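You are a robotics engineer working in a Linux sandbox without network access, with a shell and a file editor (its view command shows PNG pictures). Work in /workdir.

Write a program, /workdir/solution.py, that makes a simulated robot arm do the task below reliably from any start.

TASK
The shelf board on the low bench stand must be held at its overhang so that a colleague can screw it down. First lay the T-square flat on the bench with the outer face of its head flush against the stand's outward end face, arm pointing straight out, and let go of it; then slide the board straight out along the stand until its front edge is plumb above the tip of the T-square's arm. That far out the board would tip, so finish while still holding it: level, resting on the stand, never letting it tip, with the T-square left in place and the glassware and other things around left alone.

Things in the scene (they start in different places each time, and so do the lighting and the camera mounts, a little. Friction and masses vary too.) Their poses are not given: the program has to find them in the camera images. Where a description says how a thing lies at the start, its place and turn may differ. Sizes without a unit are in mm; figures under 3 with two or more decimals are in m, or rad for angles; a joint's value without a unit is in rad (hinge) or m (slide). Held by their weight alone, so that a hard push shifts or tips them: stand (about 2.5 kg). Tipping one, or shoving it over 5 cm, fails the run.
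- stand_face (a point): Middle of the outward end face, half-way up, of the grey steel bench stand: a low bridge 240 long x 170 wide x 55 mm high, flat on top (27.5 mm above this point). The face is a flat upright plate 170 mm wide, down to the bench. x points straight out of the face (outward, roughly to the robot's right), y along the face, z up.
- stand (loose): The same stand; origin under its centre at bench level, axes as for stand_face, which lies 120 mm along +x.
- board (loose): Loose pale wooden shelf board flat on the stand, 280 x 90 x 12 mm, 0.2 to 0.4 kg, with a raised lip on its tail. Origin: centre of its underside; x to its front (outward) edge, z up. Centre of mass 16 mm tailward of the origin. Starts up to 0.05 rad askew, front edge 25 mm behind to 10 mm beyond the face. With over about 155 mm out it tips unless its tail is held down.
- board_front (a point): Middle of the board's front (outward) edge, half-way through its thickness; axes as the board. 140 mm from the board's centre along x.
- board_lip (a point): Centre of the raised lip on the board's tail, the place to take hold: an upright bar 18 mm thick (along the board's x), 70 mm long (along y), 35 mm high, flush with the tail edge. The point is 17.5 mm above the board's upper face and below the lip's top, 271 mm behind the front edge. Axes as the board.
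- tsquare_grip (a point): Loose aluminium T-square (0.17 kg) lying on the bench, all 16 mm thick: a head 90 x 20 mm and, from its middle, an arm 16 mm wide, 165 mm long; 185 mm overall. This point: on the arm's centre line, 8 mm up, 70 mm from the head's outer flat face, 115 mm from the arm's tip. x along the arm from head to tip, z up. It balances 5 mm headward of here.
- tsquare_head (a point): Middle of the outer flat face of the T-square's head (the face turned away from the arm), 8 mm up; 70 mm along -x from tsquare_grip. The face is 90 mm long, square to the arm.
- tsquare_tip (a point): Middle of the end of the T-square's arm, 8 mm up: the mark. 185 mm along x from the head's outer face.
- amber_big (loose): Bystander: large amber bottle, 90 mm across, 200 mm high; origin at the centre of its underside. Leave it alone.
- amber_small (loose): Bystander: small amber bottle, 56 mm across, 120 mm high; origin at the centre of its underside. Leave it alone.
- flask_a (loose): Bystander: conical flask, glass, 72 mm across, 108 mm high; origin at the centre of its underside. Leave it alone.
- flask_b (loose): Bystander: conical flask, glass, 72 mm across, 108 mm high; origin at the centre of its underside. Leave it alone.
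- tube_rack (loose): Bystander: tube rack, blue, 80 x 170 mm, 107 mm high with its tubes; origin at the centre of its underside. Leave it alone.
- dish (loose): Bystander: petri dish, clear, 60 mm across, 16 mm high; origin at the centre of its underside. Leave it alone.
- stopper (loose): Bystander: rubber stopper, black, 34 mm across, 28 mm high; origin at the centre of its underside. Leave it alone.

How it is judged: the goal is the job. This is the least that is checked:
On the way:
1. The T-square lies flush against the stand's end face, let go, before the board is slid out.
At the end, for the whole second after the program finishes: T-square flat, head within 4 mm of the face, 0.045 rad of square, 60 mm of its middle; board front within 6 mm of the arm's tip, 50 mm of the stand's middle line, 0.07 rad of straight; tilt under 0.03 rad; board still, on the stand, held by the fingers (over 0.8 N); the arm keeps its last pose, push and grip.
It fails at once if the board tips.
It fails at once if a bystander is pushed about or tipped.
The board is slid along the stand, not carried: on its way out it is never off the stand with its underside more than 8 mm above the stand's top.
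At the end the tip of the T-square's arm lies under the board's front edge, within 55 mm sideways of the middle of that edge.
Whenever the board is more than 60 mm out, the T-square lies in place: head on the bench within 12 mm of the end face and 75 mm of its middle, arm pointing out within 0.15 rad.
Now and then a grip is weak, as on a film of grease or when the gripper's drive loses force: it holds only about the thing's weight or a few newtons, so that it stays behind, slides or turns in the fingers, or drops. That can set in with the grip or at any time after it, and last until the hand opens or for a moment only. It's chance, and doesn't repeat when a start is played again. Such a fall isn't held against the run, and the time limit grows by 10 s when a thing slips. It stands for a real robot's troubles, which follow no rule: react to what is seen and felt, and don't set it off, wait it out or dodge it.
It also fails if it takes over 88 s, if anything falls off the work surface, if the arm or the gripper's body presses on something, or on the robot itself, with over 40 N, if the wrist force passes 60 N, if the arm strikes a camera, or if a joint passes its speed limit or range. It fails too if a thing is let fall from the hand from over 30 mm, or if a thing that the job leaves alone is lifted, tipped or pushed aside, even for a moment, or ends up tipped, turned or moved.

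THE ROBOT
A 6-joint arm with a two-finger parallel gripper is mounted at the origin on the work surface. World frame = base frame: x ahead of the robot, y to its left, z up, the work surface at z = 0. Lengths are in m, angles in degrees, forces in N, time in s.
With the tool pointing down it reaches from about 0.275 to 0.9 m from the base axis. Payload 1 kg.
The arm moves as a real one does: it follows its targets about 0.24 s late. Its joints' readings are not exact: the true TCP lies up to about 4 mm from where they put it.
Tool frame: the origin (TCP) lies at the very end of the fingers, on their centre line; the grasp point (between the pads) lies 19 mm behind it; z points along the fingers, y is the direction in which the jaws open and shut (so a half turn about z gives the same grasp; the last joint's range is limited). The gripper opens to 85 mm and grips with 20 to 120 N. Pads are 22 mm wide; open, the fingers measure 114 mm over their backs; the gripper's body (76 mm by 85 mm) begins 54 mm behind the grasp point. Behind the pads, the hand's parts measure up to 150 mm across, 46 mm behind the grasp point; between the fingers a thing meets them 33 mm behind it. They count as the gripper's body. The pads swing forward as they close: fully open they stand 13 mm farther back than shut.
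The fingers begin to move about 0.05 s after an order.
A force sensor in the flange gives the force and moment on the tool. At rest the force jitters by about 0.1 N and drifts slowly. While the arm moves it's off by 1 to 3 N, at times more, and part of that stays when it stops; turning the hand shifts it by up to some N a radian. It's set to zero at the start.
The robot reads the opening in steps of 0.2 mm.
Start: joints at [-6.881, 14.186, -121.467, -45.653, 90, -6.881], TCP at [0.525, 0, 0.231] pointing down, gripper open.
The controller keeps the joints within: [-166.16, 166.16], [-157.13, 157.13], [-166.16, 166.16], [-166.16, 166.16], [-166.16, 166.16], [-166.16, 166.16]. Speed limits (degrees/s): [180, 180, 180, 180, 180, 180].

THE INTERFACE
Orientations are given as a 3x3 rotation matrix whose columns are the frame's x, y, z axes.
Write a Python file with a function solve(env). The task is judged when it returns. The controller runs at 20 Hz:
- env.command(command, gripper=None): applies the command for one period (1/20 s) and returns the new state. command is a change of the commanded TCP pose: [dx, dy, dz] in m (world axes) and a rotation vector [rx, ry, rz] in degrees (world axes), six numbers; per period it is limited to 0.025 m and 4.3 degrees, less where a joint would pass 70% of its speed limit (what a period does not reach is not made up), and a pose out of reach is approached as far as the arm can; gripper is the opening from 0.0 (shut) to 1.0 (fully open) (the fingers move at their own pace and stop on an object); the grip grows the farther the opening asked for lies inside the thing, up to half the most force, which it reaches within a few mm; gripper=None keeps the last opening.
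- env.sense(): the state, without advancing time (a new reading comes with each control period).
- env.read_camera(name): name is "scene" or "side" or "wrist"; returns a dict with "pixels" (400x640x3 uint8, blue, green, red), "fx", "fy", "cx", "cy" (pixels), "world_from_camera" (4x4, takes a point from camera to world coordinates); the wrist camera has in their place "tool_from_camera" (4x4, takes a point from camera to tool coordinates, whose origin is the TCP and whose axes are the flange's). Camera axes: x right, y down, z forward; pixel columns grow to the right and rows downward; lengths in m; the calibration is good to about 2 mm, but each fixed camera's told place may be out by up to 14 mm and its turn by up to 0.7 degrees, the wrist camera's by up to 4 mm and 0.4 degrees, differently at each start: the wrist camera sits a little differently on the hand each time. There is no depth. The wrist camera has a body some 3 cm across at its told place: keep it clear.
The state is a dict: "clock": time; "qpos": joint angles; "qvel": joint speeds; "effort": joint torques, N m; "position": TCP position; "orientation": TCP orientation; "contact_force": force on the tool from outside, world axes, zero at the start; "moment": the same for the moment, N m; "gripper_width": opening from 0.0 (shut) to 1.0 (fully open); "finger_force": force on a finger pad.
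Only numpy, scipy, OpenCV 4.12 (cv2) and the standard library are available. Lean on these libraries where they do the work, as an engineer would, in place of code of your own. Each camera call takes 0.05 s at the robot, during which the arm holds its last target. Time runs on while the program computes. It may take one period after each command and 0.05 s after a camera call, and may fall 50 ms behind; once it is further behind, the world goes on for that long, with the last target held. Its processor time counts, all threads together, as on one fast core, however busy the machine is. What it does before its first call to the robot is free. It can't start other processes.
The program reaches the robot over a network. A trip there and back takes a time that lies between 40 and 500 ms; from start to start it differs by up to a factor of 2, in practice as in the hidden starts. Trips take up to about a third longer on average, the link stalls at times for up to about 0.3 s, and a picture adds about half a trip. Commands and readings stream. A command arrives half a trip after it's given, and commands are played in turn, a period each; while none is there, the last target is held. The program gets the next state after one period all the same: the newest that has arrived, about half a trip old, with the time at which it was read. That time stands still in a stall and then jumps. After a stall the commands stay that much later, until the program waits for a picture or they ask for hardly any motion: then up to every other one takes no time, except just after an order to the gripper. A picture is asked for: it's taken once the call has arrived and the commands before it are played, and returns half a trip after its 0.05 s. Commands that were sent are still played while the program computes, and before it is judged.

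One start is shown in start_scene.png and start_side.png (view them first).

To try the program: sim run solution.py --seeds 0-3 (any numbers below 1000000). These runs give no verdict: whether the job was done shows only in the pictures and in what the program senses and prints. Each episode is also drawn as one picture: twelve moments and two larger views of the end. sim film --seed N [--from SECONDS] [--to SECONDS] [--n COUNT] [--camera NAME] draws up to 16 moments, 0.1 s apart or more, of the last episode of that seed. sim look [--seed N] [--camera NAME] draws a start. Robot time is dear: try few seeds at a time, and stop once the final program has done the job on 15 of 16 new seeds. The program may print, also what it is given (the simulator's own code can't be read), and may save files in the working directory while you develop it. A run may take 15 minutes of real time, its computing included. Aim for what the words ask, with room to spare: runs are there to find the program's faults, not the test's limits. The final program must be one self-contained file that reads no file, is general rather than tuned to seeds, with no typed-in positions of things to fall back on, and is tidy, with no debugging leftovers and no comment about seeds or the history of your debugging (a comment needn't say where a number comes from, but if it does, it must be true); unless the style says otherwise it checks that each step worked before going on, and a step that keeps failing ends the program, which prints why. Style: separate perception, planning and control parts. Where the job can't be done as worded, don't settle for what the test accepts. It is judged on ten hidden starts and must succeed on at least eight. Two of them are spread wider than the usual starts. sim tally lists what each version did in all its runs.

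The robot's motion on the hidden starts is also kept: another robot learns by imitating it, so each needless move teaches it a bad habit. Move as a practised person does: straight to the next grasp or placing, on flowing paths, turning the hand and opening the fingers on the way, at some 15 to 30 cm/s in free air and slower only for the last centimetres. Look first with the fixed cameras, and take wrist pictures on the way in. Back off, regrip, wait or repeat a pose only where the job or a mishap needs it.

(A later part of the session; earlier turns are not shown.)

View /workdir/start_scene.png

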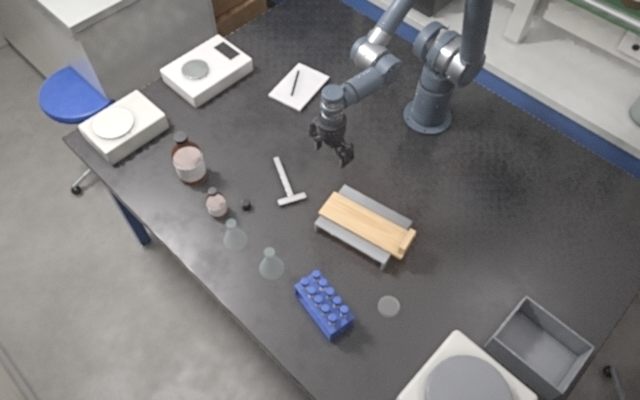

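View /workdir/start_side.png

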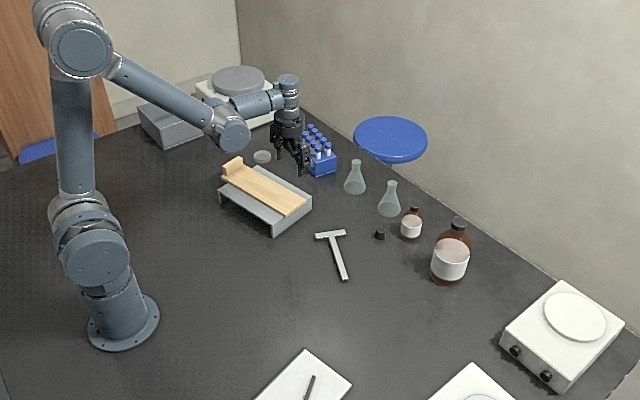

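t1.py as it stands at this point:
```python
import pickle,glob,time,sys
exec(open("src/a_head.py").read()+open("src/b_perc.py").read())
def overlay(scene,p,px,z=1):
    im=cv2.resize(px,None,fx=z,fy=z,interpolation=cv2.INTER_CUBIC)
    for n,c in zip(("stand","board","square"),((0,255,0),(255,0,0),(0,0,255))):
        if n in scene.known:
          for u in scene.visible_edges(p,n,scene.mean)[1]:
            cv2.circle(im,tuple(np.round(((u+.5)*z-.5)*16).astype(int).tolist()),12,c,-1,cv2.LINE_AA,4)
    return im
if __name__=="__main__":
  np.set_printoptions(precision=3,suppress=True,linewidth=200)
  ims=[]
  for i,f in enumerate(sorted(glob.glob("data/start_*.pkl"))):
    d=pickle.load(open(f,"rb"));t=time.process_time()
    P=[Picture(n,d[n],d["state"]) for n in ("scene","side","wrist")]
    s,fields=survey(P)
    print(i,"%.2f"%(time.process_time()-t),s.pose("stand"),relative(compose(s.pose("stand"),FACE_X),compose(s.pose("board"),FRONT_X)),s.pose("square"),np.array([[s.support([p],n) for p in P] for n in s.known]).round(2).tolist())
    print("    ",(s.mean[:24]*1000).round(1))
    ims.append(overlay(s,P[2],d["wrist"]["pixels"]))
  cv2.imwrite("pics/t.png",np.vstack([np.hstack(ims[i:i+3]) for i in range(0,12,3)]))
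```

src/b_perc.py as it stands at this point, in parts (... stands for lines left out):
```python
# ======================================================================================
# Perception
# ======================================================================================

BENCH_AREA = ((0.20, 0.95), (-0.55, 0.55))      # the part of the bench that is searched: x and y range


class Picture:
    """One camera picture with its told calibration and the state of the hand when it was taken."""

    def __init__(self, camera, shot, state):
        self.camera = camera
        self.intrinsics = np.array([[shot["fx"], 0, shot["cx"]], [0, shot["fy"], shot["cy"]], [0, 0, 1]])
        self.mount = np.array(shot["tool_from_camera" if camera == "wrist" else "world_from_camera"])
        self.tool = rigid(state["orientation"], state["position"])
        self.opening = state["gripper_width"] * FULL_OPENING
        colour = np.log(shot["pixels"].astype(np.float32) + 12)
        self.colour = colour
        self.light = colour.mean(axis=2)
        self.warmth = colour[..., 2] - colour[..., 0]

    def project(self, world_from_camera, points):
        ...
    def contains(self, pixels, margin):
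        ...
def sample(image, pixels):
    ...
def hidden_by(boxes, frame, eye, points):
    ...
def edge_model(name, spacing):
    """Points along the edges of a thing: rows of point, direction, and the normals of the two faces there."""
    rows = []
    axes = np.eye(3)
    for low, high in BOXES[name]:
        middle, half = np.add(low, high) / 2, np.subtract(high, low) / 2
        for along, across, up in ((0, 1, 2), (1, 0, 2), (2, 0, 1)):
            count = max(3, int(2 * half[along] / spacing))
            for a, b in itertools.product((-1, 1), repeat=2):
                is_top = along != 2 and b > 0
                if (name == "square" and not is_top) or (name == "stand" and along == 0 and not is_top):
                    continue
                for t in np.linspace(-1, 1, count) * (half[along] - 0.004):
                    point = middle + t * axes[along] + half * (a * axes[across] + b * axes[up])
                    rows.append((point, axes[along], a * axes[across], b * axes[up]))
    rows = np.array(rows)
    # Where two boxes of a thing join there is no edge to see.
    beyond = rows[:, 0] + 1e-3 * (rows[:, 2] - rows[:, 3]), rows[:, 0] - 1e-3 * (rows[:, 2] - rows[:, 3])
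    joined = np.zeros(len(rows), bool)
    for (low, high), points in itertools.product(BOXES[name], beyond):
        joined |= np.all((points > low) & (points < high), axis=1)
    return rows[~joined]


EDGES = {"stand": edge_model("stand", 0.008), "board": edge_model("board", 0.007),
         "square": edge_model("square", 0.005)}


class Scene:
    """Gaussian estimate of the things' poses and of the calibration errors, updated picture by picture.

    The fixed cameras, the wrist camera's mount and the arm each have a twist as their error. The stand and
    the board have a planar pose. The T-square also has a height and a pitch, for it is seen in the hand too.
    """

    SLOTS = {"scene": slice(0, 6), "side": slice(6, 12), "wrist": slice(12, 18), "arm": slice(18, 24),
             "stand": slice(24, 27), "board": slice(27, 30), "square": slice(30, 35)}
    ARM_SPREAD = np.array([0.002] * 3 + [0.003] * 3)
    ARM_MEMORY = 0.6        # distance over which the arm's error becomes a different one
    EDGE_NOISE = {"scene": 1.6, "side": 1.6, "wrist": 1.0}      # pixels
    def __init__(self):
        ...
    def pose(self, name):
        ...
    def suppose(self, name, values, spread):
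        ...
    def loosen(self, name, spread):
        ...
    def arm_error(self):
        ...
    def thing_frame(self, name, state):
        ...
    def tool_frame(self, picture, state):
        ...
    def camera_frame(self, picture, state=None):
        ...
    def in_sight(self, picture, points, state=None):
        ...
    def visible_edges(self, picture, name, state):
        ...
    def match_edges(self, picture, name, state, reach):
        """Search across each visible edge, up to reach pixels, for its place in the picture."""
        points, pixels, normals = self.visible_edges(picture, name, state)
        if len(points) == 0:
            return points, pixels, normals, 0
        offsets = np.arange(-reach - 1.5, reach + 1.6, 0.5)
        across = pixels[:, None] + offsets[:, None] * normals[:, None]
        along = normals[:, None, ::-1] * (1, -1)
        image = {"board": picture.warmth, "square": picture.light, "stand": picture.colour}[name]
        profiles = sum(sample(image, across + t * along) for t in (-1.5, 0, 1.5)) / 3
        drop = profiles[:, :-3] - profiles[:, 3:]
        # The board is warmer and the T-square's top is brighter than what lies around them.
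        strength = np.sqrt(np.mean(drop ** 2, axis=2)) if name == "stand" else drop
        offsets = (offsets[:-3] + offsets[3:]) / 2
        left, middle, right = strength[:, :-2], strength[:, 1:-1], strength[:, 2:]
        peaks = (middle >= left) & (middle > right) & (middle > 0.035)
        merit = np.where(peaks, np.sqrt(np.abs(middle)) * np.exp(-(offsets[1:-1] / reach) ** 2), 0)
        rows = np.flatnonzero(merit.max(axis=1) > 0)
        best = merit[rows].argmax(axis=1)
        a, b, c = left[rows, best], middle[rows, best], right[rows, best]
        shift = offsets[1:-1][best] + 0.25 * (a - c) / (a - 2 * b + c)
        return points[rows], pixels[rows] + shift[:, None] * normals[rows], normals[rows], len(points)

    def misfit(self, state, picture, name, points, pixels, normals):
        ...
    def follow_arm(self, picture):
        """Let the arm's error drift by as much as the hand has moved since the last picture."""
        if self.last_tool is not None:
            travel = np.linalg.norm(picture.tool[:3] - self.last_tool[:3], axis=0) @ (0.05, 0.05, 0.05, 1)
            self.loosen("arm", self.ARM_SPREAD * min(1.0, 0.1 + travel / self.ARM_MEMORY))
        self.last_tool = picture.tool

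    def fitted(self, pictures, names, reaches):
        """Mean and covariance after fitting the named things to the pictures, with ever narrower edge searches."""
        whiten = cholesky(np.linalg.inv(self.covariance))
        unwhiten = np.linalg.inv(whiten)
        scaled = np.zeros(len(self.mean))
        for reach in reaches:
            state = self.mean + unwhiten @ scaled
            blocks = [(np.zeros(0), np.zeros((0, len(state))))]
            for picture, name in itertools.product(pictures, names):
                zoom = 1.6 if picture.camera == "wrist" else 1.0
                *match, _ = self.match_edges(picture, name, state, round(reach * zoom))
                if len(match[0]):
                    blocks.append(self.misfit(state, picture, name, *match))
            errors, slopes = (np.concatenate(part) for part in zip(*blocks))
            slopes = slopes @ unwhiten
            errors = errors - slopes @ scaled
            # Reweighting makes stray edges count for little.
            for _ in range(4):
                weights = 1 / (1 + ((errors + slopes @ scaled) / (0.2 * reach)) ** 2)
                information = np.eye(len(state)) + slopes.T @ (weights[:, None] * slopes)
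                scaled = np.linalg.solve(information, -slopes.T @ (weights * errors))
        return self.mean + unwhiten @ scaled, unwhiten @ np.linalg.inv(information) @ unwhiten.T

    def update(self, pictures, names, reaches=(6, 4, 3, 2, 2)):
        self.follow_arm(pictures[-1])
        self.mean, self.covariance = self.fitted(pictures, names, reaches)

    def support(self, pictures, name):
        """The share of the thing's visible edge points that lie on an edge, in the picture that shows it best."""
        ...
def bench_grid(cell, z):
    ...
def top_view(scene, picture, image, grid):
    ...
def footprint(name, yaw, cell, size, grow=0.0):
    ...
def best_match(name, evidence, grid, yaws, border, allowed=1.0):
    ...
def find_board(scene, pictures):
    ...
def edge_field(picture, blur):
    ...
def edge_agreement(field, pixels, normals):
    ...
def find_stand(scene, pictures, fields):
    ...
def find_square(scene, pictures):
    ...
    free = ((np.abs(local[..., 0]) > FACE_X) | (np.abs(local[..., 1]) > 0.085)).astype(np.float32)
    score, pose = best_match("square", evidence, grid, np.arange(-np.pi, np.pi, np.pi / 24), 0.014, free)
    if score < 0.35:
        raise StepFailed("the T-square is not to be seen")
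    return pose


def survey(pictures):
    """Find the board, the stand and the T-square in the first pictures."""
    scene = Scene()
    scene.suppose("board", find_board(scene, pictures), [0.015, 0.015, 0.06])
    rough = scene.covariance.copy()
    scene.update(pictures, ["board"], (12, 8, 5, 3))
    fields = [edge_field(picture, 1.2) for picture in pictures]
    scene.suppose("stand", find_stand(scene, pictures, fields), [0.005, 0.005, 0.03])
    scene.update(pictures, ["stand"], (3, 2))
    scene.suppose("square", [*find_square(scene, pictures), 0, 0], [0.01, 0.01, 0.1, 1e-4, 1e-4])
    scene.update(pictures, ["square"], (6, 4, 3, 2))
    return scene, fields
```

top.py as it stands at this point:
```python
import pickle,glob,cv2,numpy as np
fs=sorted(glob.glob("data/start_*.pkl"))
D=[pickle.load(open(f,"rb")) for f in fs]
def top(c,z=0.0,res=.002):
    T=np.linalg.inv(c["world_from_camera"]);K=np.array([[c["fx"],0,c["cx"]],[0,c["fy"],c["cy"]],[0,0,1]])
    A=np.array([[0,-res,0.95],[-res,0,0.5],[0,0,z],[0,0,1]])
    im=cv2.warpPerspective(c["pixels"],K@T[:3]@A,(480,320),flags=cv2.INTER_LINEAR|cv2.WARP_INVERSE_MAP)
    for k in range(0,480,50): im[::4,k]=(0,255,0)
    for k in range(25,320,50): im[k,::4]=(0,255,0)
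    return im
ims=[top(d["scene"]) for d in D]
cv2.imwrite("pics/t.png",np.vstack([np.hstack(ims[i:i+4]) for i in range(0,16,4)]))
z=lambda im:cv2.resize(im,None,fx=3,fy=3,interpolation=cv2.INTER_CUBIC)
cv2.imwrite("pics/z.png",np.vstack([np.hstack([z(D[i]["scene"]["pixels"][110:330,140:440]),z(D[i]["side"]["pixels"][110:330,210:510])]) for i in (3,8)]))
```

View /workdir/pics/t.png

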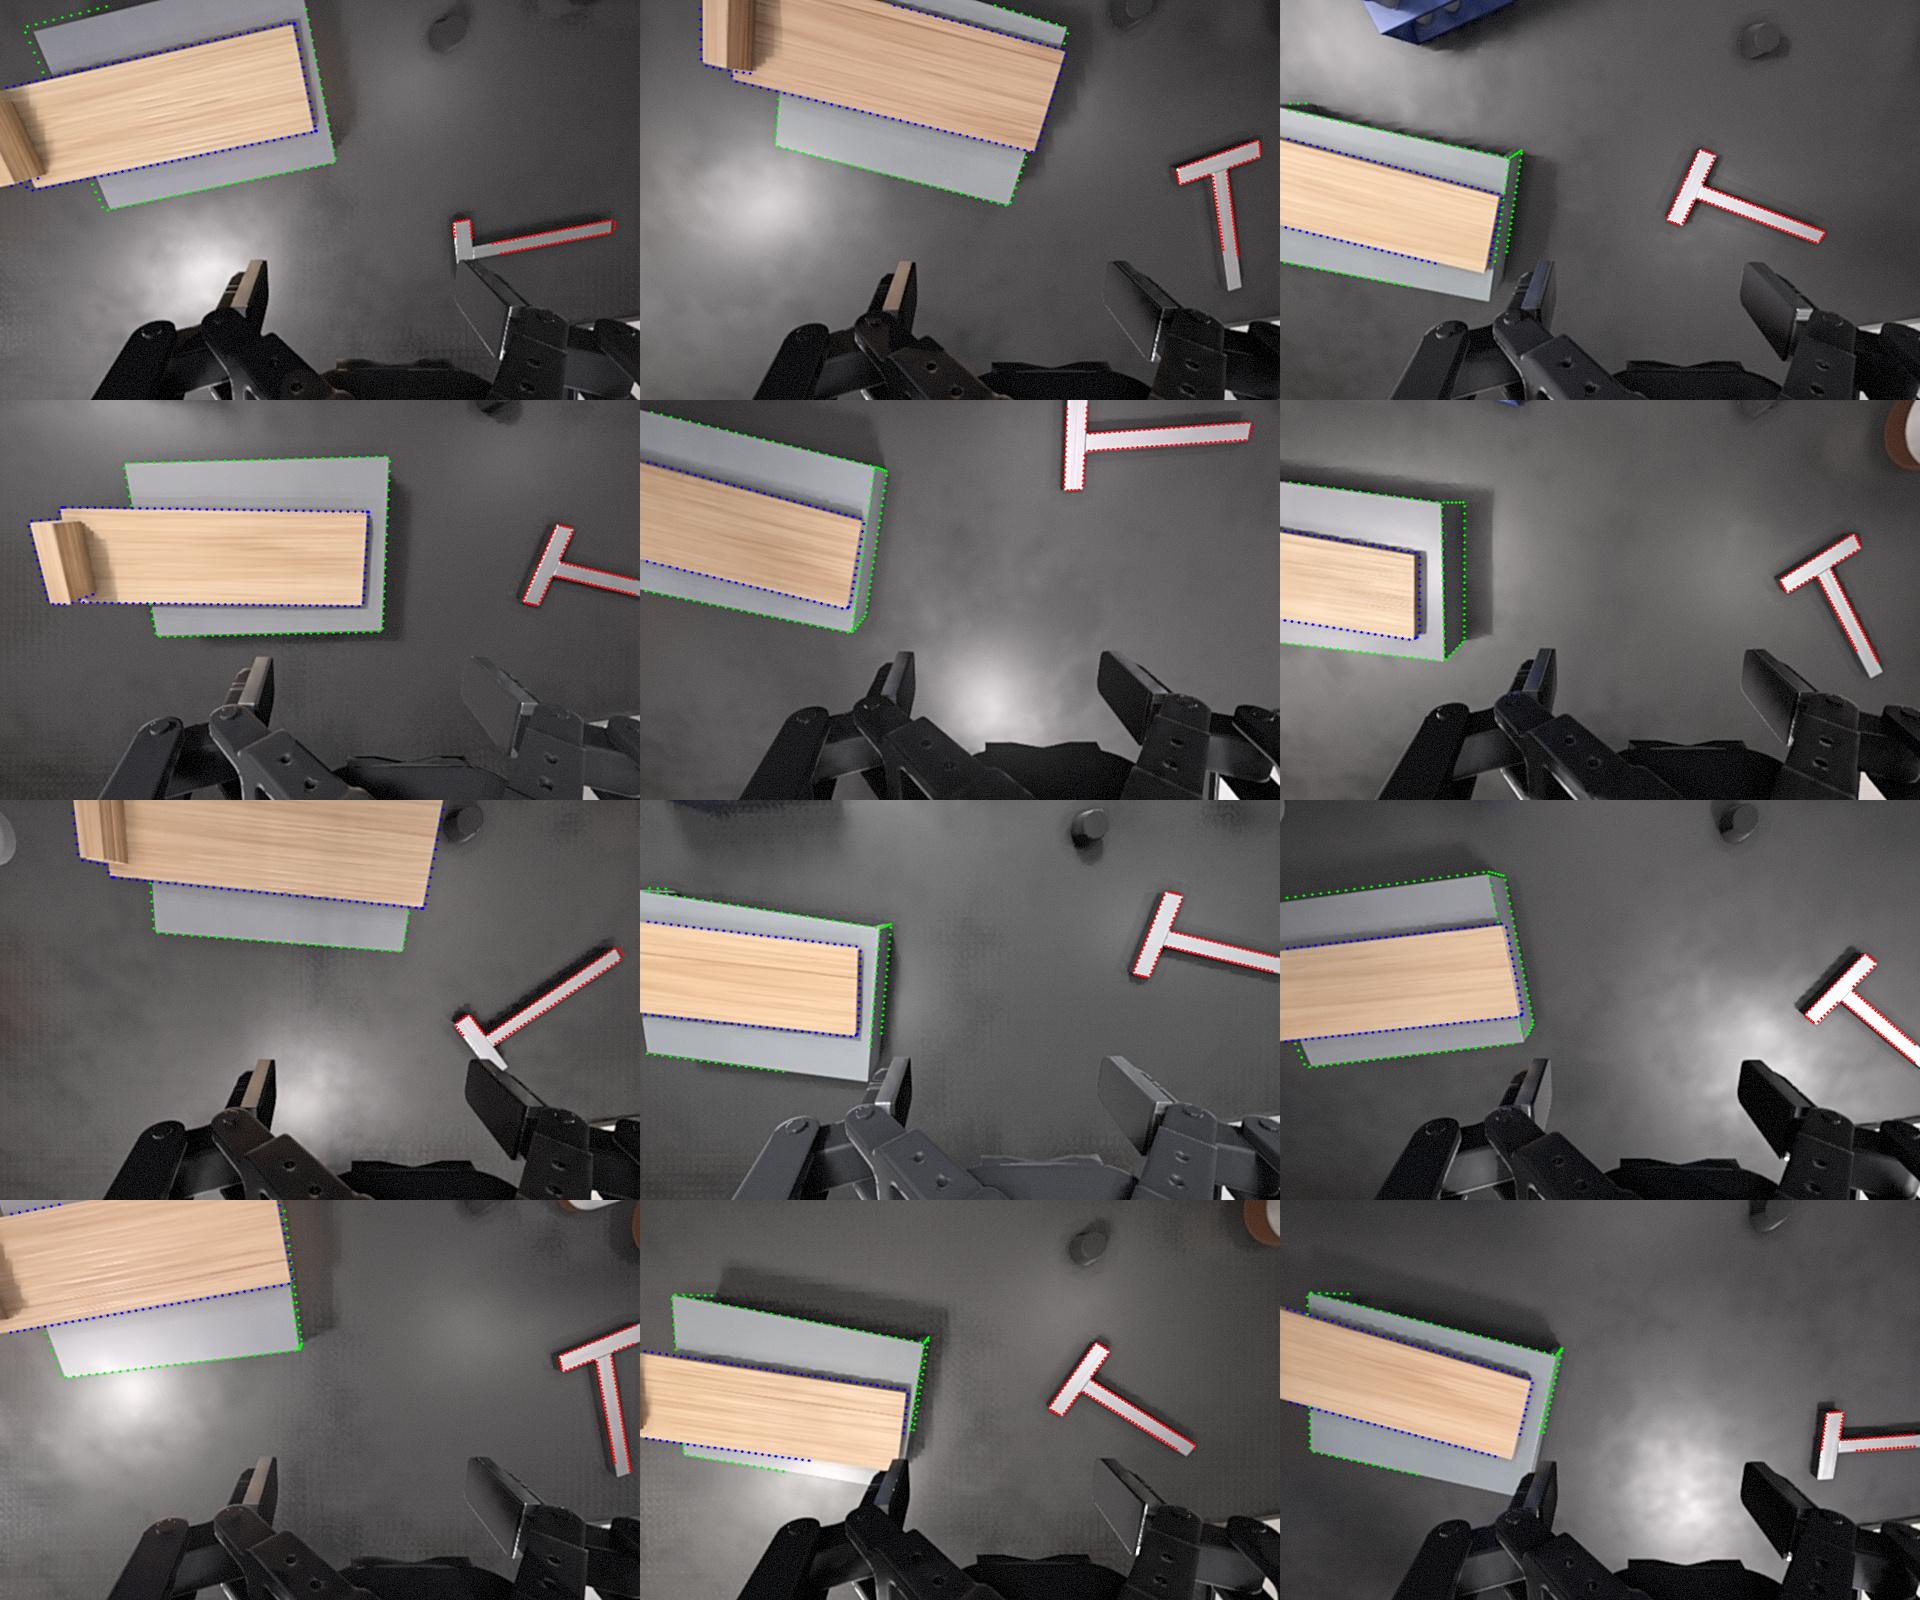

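```bash
cd /workdir; python3 - <<'E'
s=open("src/b_perc.py").read()
s=s.replace('''        colour = np.log(shot["pixels"].astype(np.float32) + 12)
        self.colour = colour
        self.light = colour.mean(axis=2)
''','''        self.values = shot["pixels"].astype(np.float32) + 12
        colour = np.log(self.values)
        self.colour = colour
        self.light = cv2.transform(colour, np.full((1, 3), 1 / 3))
''')
s=s.replace('''        image = {"board": picture.warmth, "square": picture.light, "stand": picture.colour}[name]
        profiles = sum(sample(image, across + t * along) for t in (-1.5, 0, 1.5)) / 3
        drop = profiles[:, :-3] - profiles[:, 3:]
        # The board is warmer and the T-square's top is brighter than what lies around them.
        strength = np.sqrt(np.mean(drop ** 2, axis=2)) if name == "stand" else drop
''','''        profiles = sum(sample(picture.values, across + t * along) for t in (-1.5, 0, 1.5))
        drop = (profiles[:, :-3] - profiles[:, 3:]) / profiles.mean(axis=(1, 2), keepdims=True)
        # The board is warmer and the T-square's top is brighter than what lies around them.
        if name == "board":
            strength = drop[..., 2] - drop[..., 0]
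        else:
            strength = drop.mean(axis=2) if name == "square" else np.sqrt(np.mean(drop ** 2, axis=2))
''')
s=s[:s.index("def survey")]+'''def survey(pictures):
    """Find the board, the stand and the T-square in the first pictures."""
    rough = Scene()
    rough.suppose("board", find_board(rough, pictures), [0.015, 0.015, 0.06])
    rough.update(pictures, ["board"], (12, 8, 5, 3))
    fields = [edge_field(picture, 1.2) for picture in pictures]
    rough.suppose("stand", find_stand(rough, pictures, fields), [0.005, 0.005, 0.03])
    rough.suppose("square", [*find_square(rough, pictures), 0, 0], [0.01, 0.01, 0.1, 1e-4, 1e-4])
    scene = Scene()
    for name in rough.known:
        scene.suppose(name, rough.mean[Scene.SLOTS[name]], LOOSE[name])
    scene.update(pictures, scene.known, start=rough.mean)
    return scene, fields
'''
s=s.replace("def fitted(self, pictures, names, reaches):","def fitted(self, pictures, names, reaches, start):").replace("scaled = np.zeros(len(self.mean))","scaled = whiten @ (start - self.mean)")
s=s.replace("reaches=(6, 4, 3, 2, 2)):","reaches=(6, 4, 3, 2, 2), start=None):").replace("self.fitted(pictures, names, reaches)","self.fitted(pictures, names, reaches, self.mean if start is None else start)")
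s=s.replace("\n\nclass Picture",'''LOOSE = {"stand": [0.02, 0.02, 0.1], "board": [0.02, 0.02, 0.1], "square": [0.02, 0.02, 0.2, 1e-4, 1e-4]}\n\n\nclass Picture''',1)
open("src/b_perc.py","w").write(s)
E
OMP_NUM_THREADS=1 python3 t1.py | cut -c1-170
cat > t2.py <<'E'
from t1 import *
np.set_printoptions(precision=4,suppress=True,linewidth=200)
# marginalise per-start state, solve shared: per camera [focal, k1, bias stand, bias board, bias square]
H=np.zeros((15,15));g=np.zeros(15);R={}
for i,f in enumerate(sorted(glob.glob("data/start_*.pkl"))):
    d=pickle.load(open(f,"rb"))
    P=[Picture(n,d[n],d["state"]) for n in ("scene","side","wrist")]
    s,_=survey(P);A=[];b=[]
    for ci,p in enumerate(P):
        for ni,n in enumerate(("stand","board","square")):
            pts,px,nr,_=s.match_edges(p,n,s.mean,2)
            if not len(pts): continue
            r,J=s.misfit(s.mean,p,n,pts,px,nr);E=np.zeros((len(r),15));no=s.EDGE_NOISE[p.camera]
            u=px-p.intrinsics[:2,2];f=p.intrinsics[0,0]
            E[:,ci*5]=(u*nr).sum(1)/no;E[:,ci*5+1]=(u*nr).sum(1)*(u**2).sum(1)/f**2/no;E[:,ci*5+2+ni]=1/no
            w=1/np.sqrt(1+(r/.5)**2);A.append(np.hstack([J,E])*w[:,None]);b.append(r*w)
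            R.setdefault((p.camera,n),[]).extend(r*no)
    A=np.vstack(A);b=np.concatenate(b);I=A.T@A;v=A.T@b
    P0=np.linalg.inv(Scene().covariance);P0[33,33]=P0[34,34]=1e8;I[:35,:35]+=P0;m=s.mean.copy();m[24:]=0;v[:35]+=P0@m
    K=I[35:,:35]@np.linalg.inv(I[:35,:35]);H+=I[35:,35:]-K@I[:35,35:];g+=v[35:]-K@v[:35]
print(np.linalg.solve(H,-g).reshape(3,5));print(np.sqrt(np.diag(np.linalg.inv(H))).reshape(3,5))
for k,v in R.items(): print(k,"%.2f %.2f"%(np.median(v),1.48*np.median(np.abs(v))))
E
OMP_NUM_THREADS=1 python3 t2.py
```

```text
0 0.38 [ 0.596  0.138 -1.354] [-0.014 -0.004 -0.009] [ 0.431 -0.22  -1.351] [[0.91, 1.0, 0.97], [0.99, 1.0, 1.0], [1.0, 1.0, 1.0]]
     [-1.1 -1.8  0.6  7.3  1.3  9.5 -5.4 -6.9  4.7  2.1  0.5  3.5  0.5 -0.1  0.5  0.7  2.8 -4.8 -0.  -0.5 -0.5 -0.6 -0.3  3. ]
1 0.36 [ 0.604  0.063 -1.822] [0.003 0.02  0.024] [ 0.475 -0.294 -2.769] [[0.89, 1.0, 0.97], [0.99, 1.0, 1.0], [1.0, 1.0, 1.0]]
     [-7.2  2.5  7.3 -2.3 -5.9  6.5 -0.8 -4.4  5.9  0.2  6.9  3.4 -0.   0.3  0.6 -0.4  3.1 -4.1 -0.5  0.  -0.5 -1.   0.1  2.7]
2 0.35 [ 0.484  0.247 -1.785] [-0.005  0.001 -0.044] [ 0.481 -0.14  -1.919] [[0.91, 0.87, 0.84], [0.99, 1.0, 0.99], [1.0, 1.0, 1.0]]
     [-5.  -3.3  3.9  7.5 -7.3 11.2 -4.   9.   1.4 -6.8  2.2  7.8 -0.6 -0.4  0.1  1.4  0.7 -6.4  0.3  0.6 -0.2  0.5 -0.7  3.6]
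3 0.36 [ 0.548  0.076 -1.538] [-0.022 -0.008 -0.035] [ 0.517 -0.295 -1.786] [[0.9, 1.0, 0.98], [0.97, 1.0, 1.0], [1.0, 1.0, 1.0]]
     [-2.4 -1.7  7.9  1.6  2.2 10.  -3.5  0.5 -2.6  3.1  0.5  5.9 -0.3 -0.7  0.8  2.3  2.4 -5.6  0.4  0.3 -0.9 -0.5 -1.   3.4]
4 0.36 [ 0.567  0.233 -1.788] [-0.005 -0.01  -0.03 ] [ 0.656 -0.159 -1.501] [[0.9, 0.82, 1.0], [0.99, 1.0, 1.0], [1.0, 1.0, 1.0]]
     [-5.   4.   4.9 -2.7 -2.6 12.7  2.9 -1.4  7.   1.6  5.7 -0.2 -0.1  1.1 -1.3 -0.3  4.4 -3.3 -0.7  0.1  1.6 -1.8 -0.3  2.6]
5 0.36 [ 0.522  0.3   -1.687] [-0.024 -0.011 -0.042] [ 0.482 -0.268 -2.505] [[0.9, 0.85, 0.98], [0.97, 0.98, 0.98], [1.0, 1.0, 1.0]]
     [-0.7  3.1  6.1 -2.4  1.6 12.9 -0.7  1.3  9.3 -4.6  9.6  5.4  0.2  0.7 -1.3  0.2  3.7 -6.8 -0.3 -0.2  1.4 -0.7 -0.5  4.3]
6 0.36 [ 0.643  0.053 -1.64 ] [ 0.01   0.003 -0.018] [ 0.47  -0.224 -0.863] [[0.9, 1.0, 1.0], [0.97, 1.0, 1.0], [1.0, 1.0, 1.0]]
     [-1.9 -3.   6.6  3.8  4.2 10.7  0.6  3.6  2.4 -7.6  0.2  5.9 -0.4 -0.5  1.   1.6  1.7 -4.9  0.2  0.4 -1.1 -0.3 -0.7  3. ]
7 0.37 [ 0.504  0.229 -1.714] [-0.016  0.018  0.03 ] [ 0.548 -0.255 -1.789] [[0.89, 0.88, 1.0], [0.95, 1.0, 1.0], [1.0, 1.0, 1.0]]
     [-5.2  1.   2.2 -1.5 -9.3  7.2  3.8  3.5  4.4 -0.6  8.3  8.2 -0.4  0.3  0.5  2.4  2.4 -3.6 -0.5  0.4 -0.4 -0.8 -1.4  2.4]
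8 0.35 [ 0.519  0.229 -1.439] [ 0.005 -0.006 -0.013] [ 0.466 -0.308 -2.193] [[0.91, 0.91, 1.0], [0.99, 1.0, 0.99], [0.54, 1.0, 1.0]]
     [ 4.  -2.3 -3.   3.6  3.8  2.3 -8.2 -5.   9.4  4.2  2.2  9.1  1.  -0.3  0.2  1.1  1.6 -4.9  0.2 -1.  -0.3  0.3 -0.5  2.7]
9 0.35 [ 0.617  0.171 -1.443] [-0.001  0.023  0.045] [ 0.493 -0.316 -2.713] [[0.91, 1.0, 1.0], [0.93, 0.97, 0.97], [1.0, 1.0, 1.0]]
     [-6.8  0.7  1.4  6.  -4.9 11.9  5.7 -1.8  3.8 -2.7 11.2  4.9 -0.3  0.6  0.5 -1.   0.8 -6.  -0.7  0.3 -0.2  0.4  0.3  3.4]
10 0.36 [ 0.495  0.192 -1.754] [-0.007 -0.012  0.03 ] [ 0.479 -0.168 -2.101] [[0.91, 0.93, 1.0], [0.97, 0.99, 0.95], [1.0, 1.0, 1.0]]
     [-2.  -4.4  5.1  4.9 -2.6  6.4  2.1  4.2  2.3 -5.   8.1  2.2 -0.6  0.2 -0.8  0.4  0.7 -3.7  0.1  0.6  0.8  0.1 -0.3  2.2]
11 0.36 [ 0.489  0.2   -1.811] [-0.02   0.01  -0.038] [ 0.434 -0.324 -1.479] [[0.9, 0.83, 0.96], [0.97, 1.0, 0.98], [1.0, 1.0, 1.0]]
     [-2.4  3.7 -3.9 -1.9  1.4  8.4 -4.1  6.7  4.5 -5.7  4.9 10.1  0.2  0.4 -0.8  1.7  1.3 -7.5 -0.2 -0.2  0.9  0.7 -1.1  4.2]
12 0.35 [ 0.609  0.158 -1.742] [-0.013 -0.016 -0.039] [ 0.6   -0.207 -1.417] [[0.9, 0.98, 1.0], [0.98, 1.0, 0.97], [1.0, 1.0, 1.0]]
     [-0.5 -2.4  1.6  2.3  1.9  5.1  5.7  2.5  1.7  0.5 11.3 11.5 -0.4 -0.3  1.3  0.4  3.5 -4.7 -0.1  0.4 -1.3 -1.3 -0.   3.2]
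13 0.34 [ 0.59   0.115 -1.702] [-0.023  0.011 -0.049] [ 0.52  -0.262 -1.046] [[0.9, 1.0, 0.98], [0.99, 1.0, 1.0], [1.0, 1.0, 1.0]]
     [-6.1 -0.5  5.4  0.8 -1.7  7.5  2.5 -2.4  4.4 -0.2  6.3  3.4 -0.3  0.1  0.9  0.   0.5 -4.6 -0.4  0.3 -0.9  0.4 -0.   2.6]
14 0.33 [ 0.631  0.122 -1.397] [-0.002  0.005  0.021] [ 0.555 -0.199 -2.05 ] [[0.9, 1.0, 0.98], [0.93, 0.98, 1.0], [1.0, 1.0, 1.0]]
     [-6.5 -3.   0.8  7.8 -3.2 13.  -1.6 -1.  -1.2  0.8  5.2  8.1 -0.4 -0.   0.2  0.4  3.9 -6.9 -0.1  0.4 -0.2 -1.  -0.2  4.5]
15 0.35 [ 0.506  0.282 -1.811] [-0.006 -0.017 -0.017] [ 0.576 -0.115 -0.671] [[0.9, 0.83, 1.0], [1.0, 1.0, 0.98], [1.0, 1.0, 1.0]]
     [-2.9 -1.2 -4.3  3.5 -5.3 10.   0.7 -1.2  1.7  2.7  4.3  3.5 -0.1 -0.1  1.5  2.   4.8 -2.8 -0.3  0.1 -1.5 -2.2 -1.   2.3]
[[-0.001   0.0036  0.2701 -0.0497  0.4422]
 [ 0.0026  0.0164  0.0602 -0.2694  0.1845]
 [-0.0016 -0.0008  0.374   0.006   0.2264]]
[[0.0022 0.0245 0.06   0.0502 0.047 ]
 [0.0023 0.0354 0.0553 0.0522 0.0413]
 [0.0023 0.0012 0.1057 0.0687 0.0343]]
('scene', 'stand') -0.17 0.44
('scene', 'board') 0.15 0.38
('scene', 'square') -0.43 0.63
('side', 'stand') -0.01 0.53
('side', 'board') 0.32 0.53
('side', 'square') -0.20 0.31
('wrist', 'stand') -0.08 0.22
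('wrist', 'board') 0.10 0.24
('wrist', 'square') -0.20 0.31
```

```bash
cd /workdir; python3 - <<'E'
s=open("src/b_perc.py").read()
s=s.replace('''        self.values = shot["pixels"].astype(np.float32) + 12
        colour = np.log(self.values)
        self.colour = colour
        self.light = cv2.transform(colour, np.full((1, 3), 1 / 3))
        self.warmth = colour[..., 2] - colour[..., 0]
''','''        values = shot["pixels"].astype(np.float32) + 12
        self.linear = values ** 2       # undoes the gamma, which would shift blurred edges to their dark side
        self.colour = np.log(values)
        self.light = cv2.transform(self.colour, np.full((1, 3), 1 / 3))
        self.warmth = self.colour[..., 2] - self.colour[..., 0]
''').replace("picture.values","picture.linear").replace("middle > 0.035","middle > 0.07")
s=s.replace("[0.002] * 3 + [0.003] * 3)","[0.002] * 3 + [0.004, 0.004, 0.007])")
s=s.replace("def survey(",'''def round_outline(profile, eye, places):
    """World points on the outline of an upright round thing at each of the places, and steps along the outline."""
    heights, radii = np.array(profile).T
    to_eye = eye[:2] - places
    bearing = np.arctan2(to_eye[:, 1], to_eye[:, 0])[:, None]
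    levels = np.linspace(0.1, 0.9, 5) * heights[-1]
    arc = np.linspace(-1.2, 1.2, 5)
    # Both flanks, the near half of the foot and the far half of the top, as (angle from the eye, height).
    turn = np.concatenate([np.full(5, np.pi / 2), np.full(5, -np.pi / 2), arc, np.pi + arc[::2]])
    level = np.concatenate([levels, levels, np.zeros(5), np.full(3, heights[-1])])
    flank = np.arange(len(turn)) < 10

    def points(turn, level):
        radius = np.interp(level, heights, radii)
        x, y = places[:, :1] + radius * np.cos(bearing + turn), places[:, 1:] + radius * np.sin(bearing + turn)
        return np.dstack([x, y, np.broadcast_to(level, x.shape)])

    return points(turn, level), points(turn + 0.02 * ~flank, level + 0.001 * flank)


def round_scores(scene, pictures, fields, profile, places):
    """How well a round thing at each of the places explains the edges in the pictures."""
    total, weight = np.zeros(len(places)), np.zeros(len(places))
    for picture, field in zip(pictures, fields):
        camera = scene.camera_frame(picture)
        pixels, ahead = (picture.project(camera, p) for p in round_outline(profile, camera[:3, 3], places))
        shown = picture.contains(pixels, 2)
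        total += np.sum(-edge_agreement(field, pixels, ahead - pixels) * shown, axis=1)
        weight += shown.sum(axis=1)
    return total / np.maximum(weight, 30)


def find_bystanders(scene, pictures, fields):
    """The things to keep clear of, as upright cylinders: rows of x, y, radius and height."""
    cell = 0.006
    grid = bench_grid(cell, 0.0)
    found = []
    # The rack is the blue thing; a row of three cylinders covers it.
    blue = np.ones(grid.shape[:2], bool)
    for picture in pictures[:2]:
        warmth, shown = top_view(scene, picture, picture.warmth, grid + (0, 0, 0.04))
        blue &= shown & (warmth - np.median(picture.warmth[::8, ::8]) < -0.3)
    blobs = cv2.findContours(blue.astype(np.uint8), cv2.RETR_EXTERNAL, cv2.CHAIN_APPROX_SIMPLE)[0]
    if blobs:
        (column, row), size, angle = cv2.minAreaRect(max(blobs, key=cv2.contourArea))
        along = heading(np.radians(angle + 90 * (size[1] > size[0])))
        middle = grid[0, 0, :2] + cell * np.array([column, row])
        found += [(*(middle + step * along), 0.050, 0.107) for step in (-0.055, 0, 0.055)]

    places = grid[..., :2].reshape(-1, 2)
    for name in scene.known:
        local = apply(np.linalg.inv(from_planar(scene.pose(name))), np.column_stack([places, 0 * places[:, 0]]))
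        for low, high in BOXES[name]:
            local[np.all((local[:, :2] > np.subtract(low[:2], 0.012)) & (local[:, :2] < np.add(high[:2], 0.012)), 1)] = 9
        places = places[local[:, 2] == 0]
    nearby = np.array(list(itertools.product(np.linspace(-cell, cell, 7), repeat=2)))
    for count, profile in ROUND_THINGS.values():
        height, radius = profile[-1][0], profile[0][1]
        scores = round_scores(scene, pictures, fields, profile, places)
        for _ in range(count):
            for x, y, other, _ in found:
                scores[np.hypot(*(places - (x, y)).T) < radius + other - cell] = -1
            tries = (places[np.argsort(scores)[-12:], None] + nearby).reshape(-1, 2)
            fine = round_scores(scene, pictures, fields, profile, tries)
            found.append((*tries[fine.argmax()], radius, height))
            DBG.append(round(fine.max(), 2))
    return np.array(found)

DBG=[]
def survey(''')
open("src/b_perc.py","w").write(s)
E
OMP_NUM_THREADS=1 python3 t2.py
cat > t3.py <<'E'
from t1 import *
ims=[]
for i,f in enumerate(sorted(glob.glob("data/start_*.pkl"))):
    d=pickle.load(open(f,"rb"))
    P=[Picture(n,d[n],d["state"]) for n in ("scene","side","wrist")]
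    s,F=survey(P);t=time.process_time();DBG.clear();B=find_bystanders(s,P,F)
    print(i,"%.2f"%(time.process_time()-t),[float(x) for x in DBG],relative(compose(s.pose("stand"),FACE_X),B[-1]).round(3)[:2])
    im=d["side"]["pixels"].copy();p=P[1]
    for x,y,r,h in B:
        a=np.linspace(0,6.28,30)
        for z in (0,h): cv2.polylines(im,[p.project(s.camera_frame(p),np.c_[x+r*np.cos(a),y+r*np.sin(a),z+0*a]).round().astype(np.int32)],True,(0,255,0) if z==0 else (0,0,255),1)
    ims.append(cv2.resize(im[90:330,220:540],None,fx=1.5,fy=1.5))
cv2.imwrite("pics/t.png",np.vstack([np.hstack(ims[i:i+4]) for i in range(0,16,4)]))
E
OMP_NUM_THREADS=1 python3 t3.py
```

View /workdir/pics/t.png

```text
[[-0.0021 -0.0013  0.1577 -0.3669  0.2327]
 [ 0.0013 -0.0179  0.0123 -0.3386  0.1052]
 [-0.0011 -0.0009  0.197  -0.345   0.0067]]
[[0.0022 0.0277 0.0576 0.0564 0.0418]
 [0.0023 0.0357 0.0546 0.0625 0.0404]
 [0.0023 0.0012 0.1071 0.0775 0.0324]]
('scene', 'stand') -0.17 0.39
('scene', 'board') 0.46 0.83
('scene', 'square') -0.22 0.33
('side', 'stand') -0.03 0.45
('side', 'board') 0.47 1.09
('side', 'square') -0.12 0.21
('wrist', 'stand') -0.09 0.20
('wrist', 'board') 0.15 0.25
('wrist', 'square') 0.01 0.19
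0 0.67 [0.62, 0.51, 0.67, 0.54, 0.5] [0.138 0.013]
1 0.67 [0.62, 0.39, 0.65, 0.24, 0.32] [0.067 0.132]
2 0.67 [0.57, 0.49, 0.61, 0.59, 0.58] [0.222 0.253]
3 0.67 [0.58, 0.49, 0.45, 0.41, 0.51] [0.112 0.147]
4 0.68 [0.58, 0.5, 0.66, 0.64, 0.43] [0.08  0.322]
5 0.67 [0.61, 0.33, 0.61, 0.6, 0.49] [0.295 0.227]
6 0.68 [0.58, 0.52, 0.67, 0.6, 0.52] [0.052 0.044]
7 0.67 [0.66, 0.48, 0.49, 0.41, 0.54] [0.193 0.209]
8 0.68 [0.5, 0.45, 0.48, 0.47, 0.54] [0.249 0.105]
9 0.66 [0.54, 0.5, 0.63, 0.59, 0.49] [0.198 0.042]
10 0.67 [0.62, 0.53, 0.61, 0.57, 0.5] [0.147 0.211]
11 0.67 [0.64, 0.49, 0.62, 0.61, 0.47] [0.173 0.275]
12 0.66 [0.51, 0.43, 0.61, 0.46, 0.54] [0.12  0.114]
13 0.68 [0.57, 0.36, 0.58, 0.26, 0.5] [0.164 0.142]
14 0.69 [0.54, 0.43, 0.53, 0.51, 0.56] [ 0.181 -0.007]
15 0.71 [0.56, 0.41, 0.57, 0.31, 0.54] [0.197 0.283]
```

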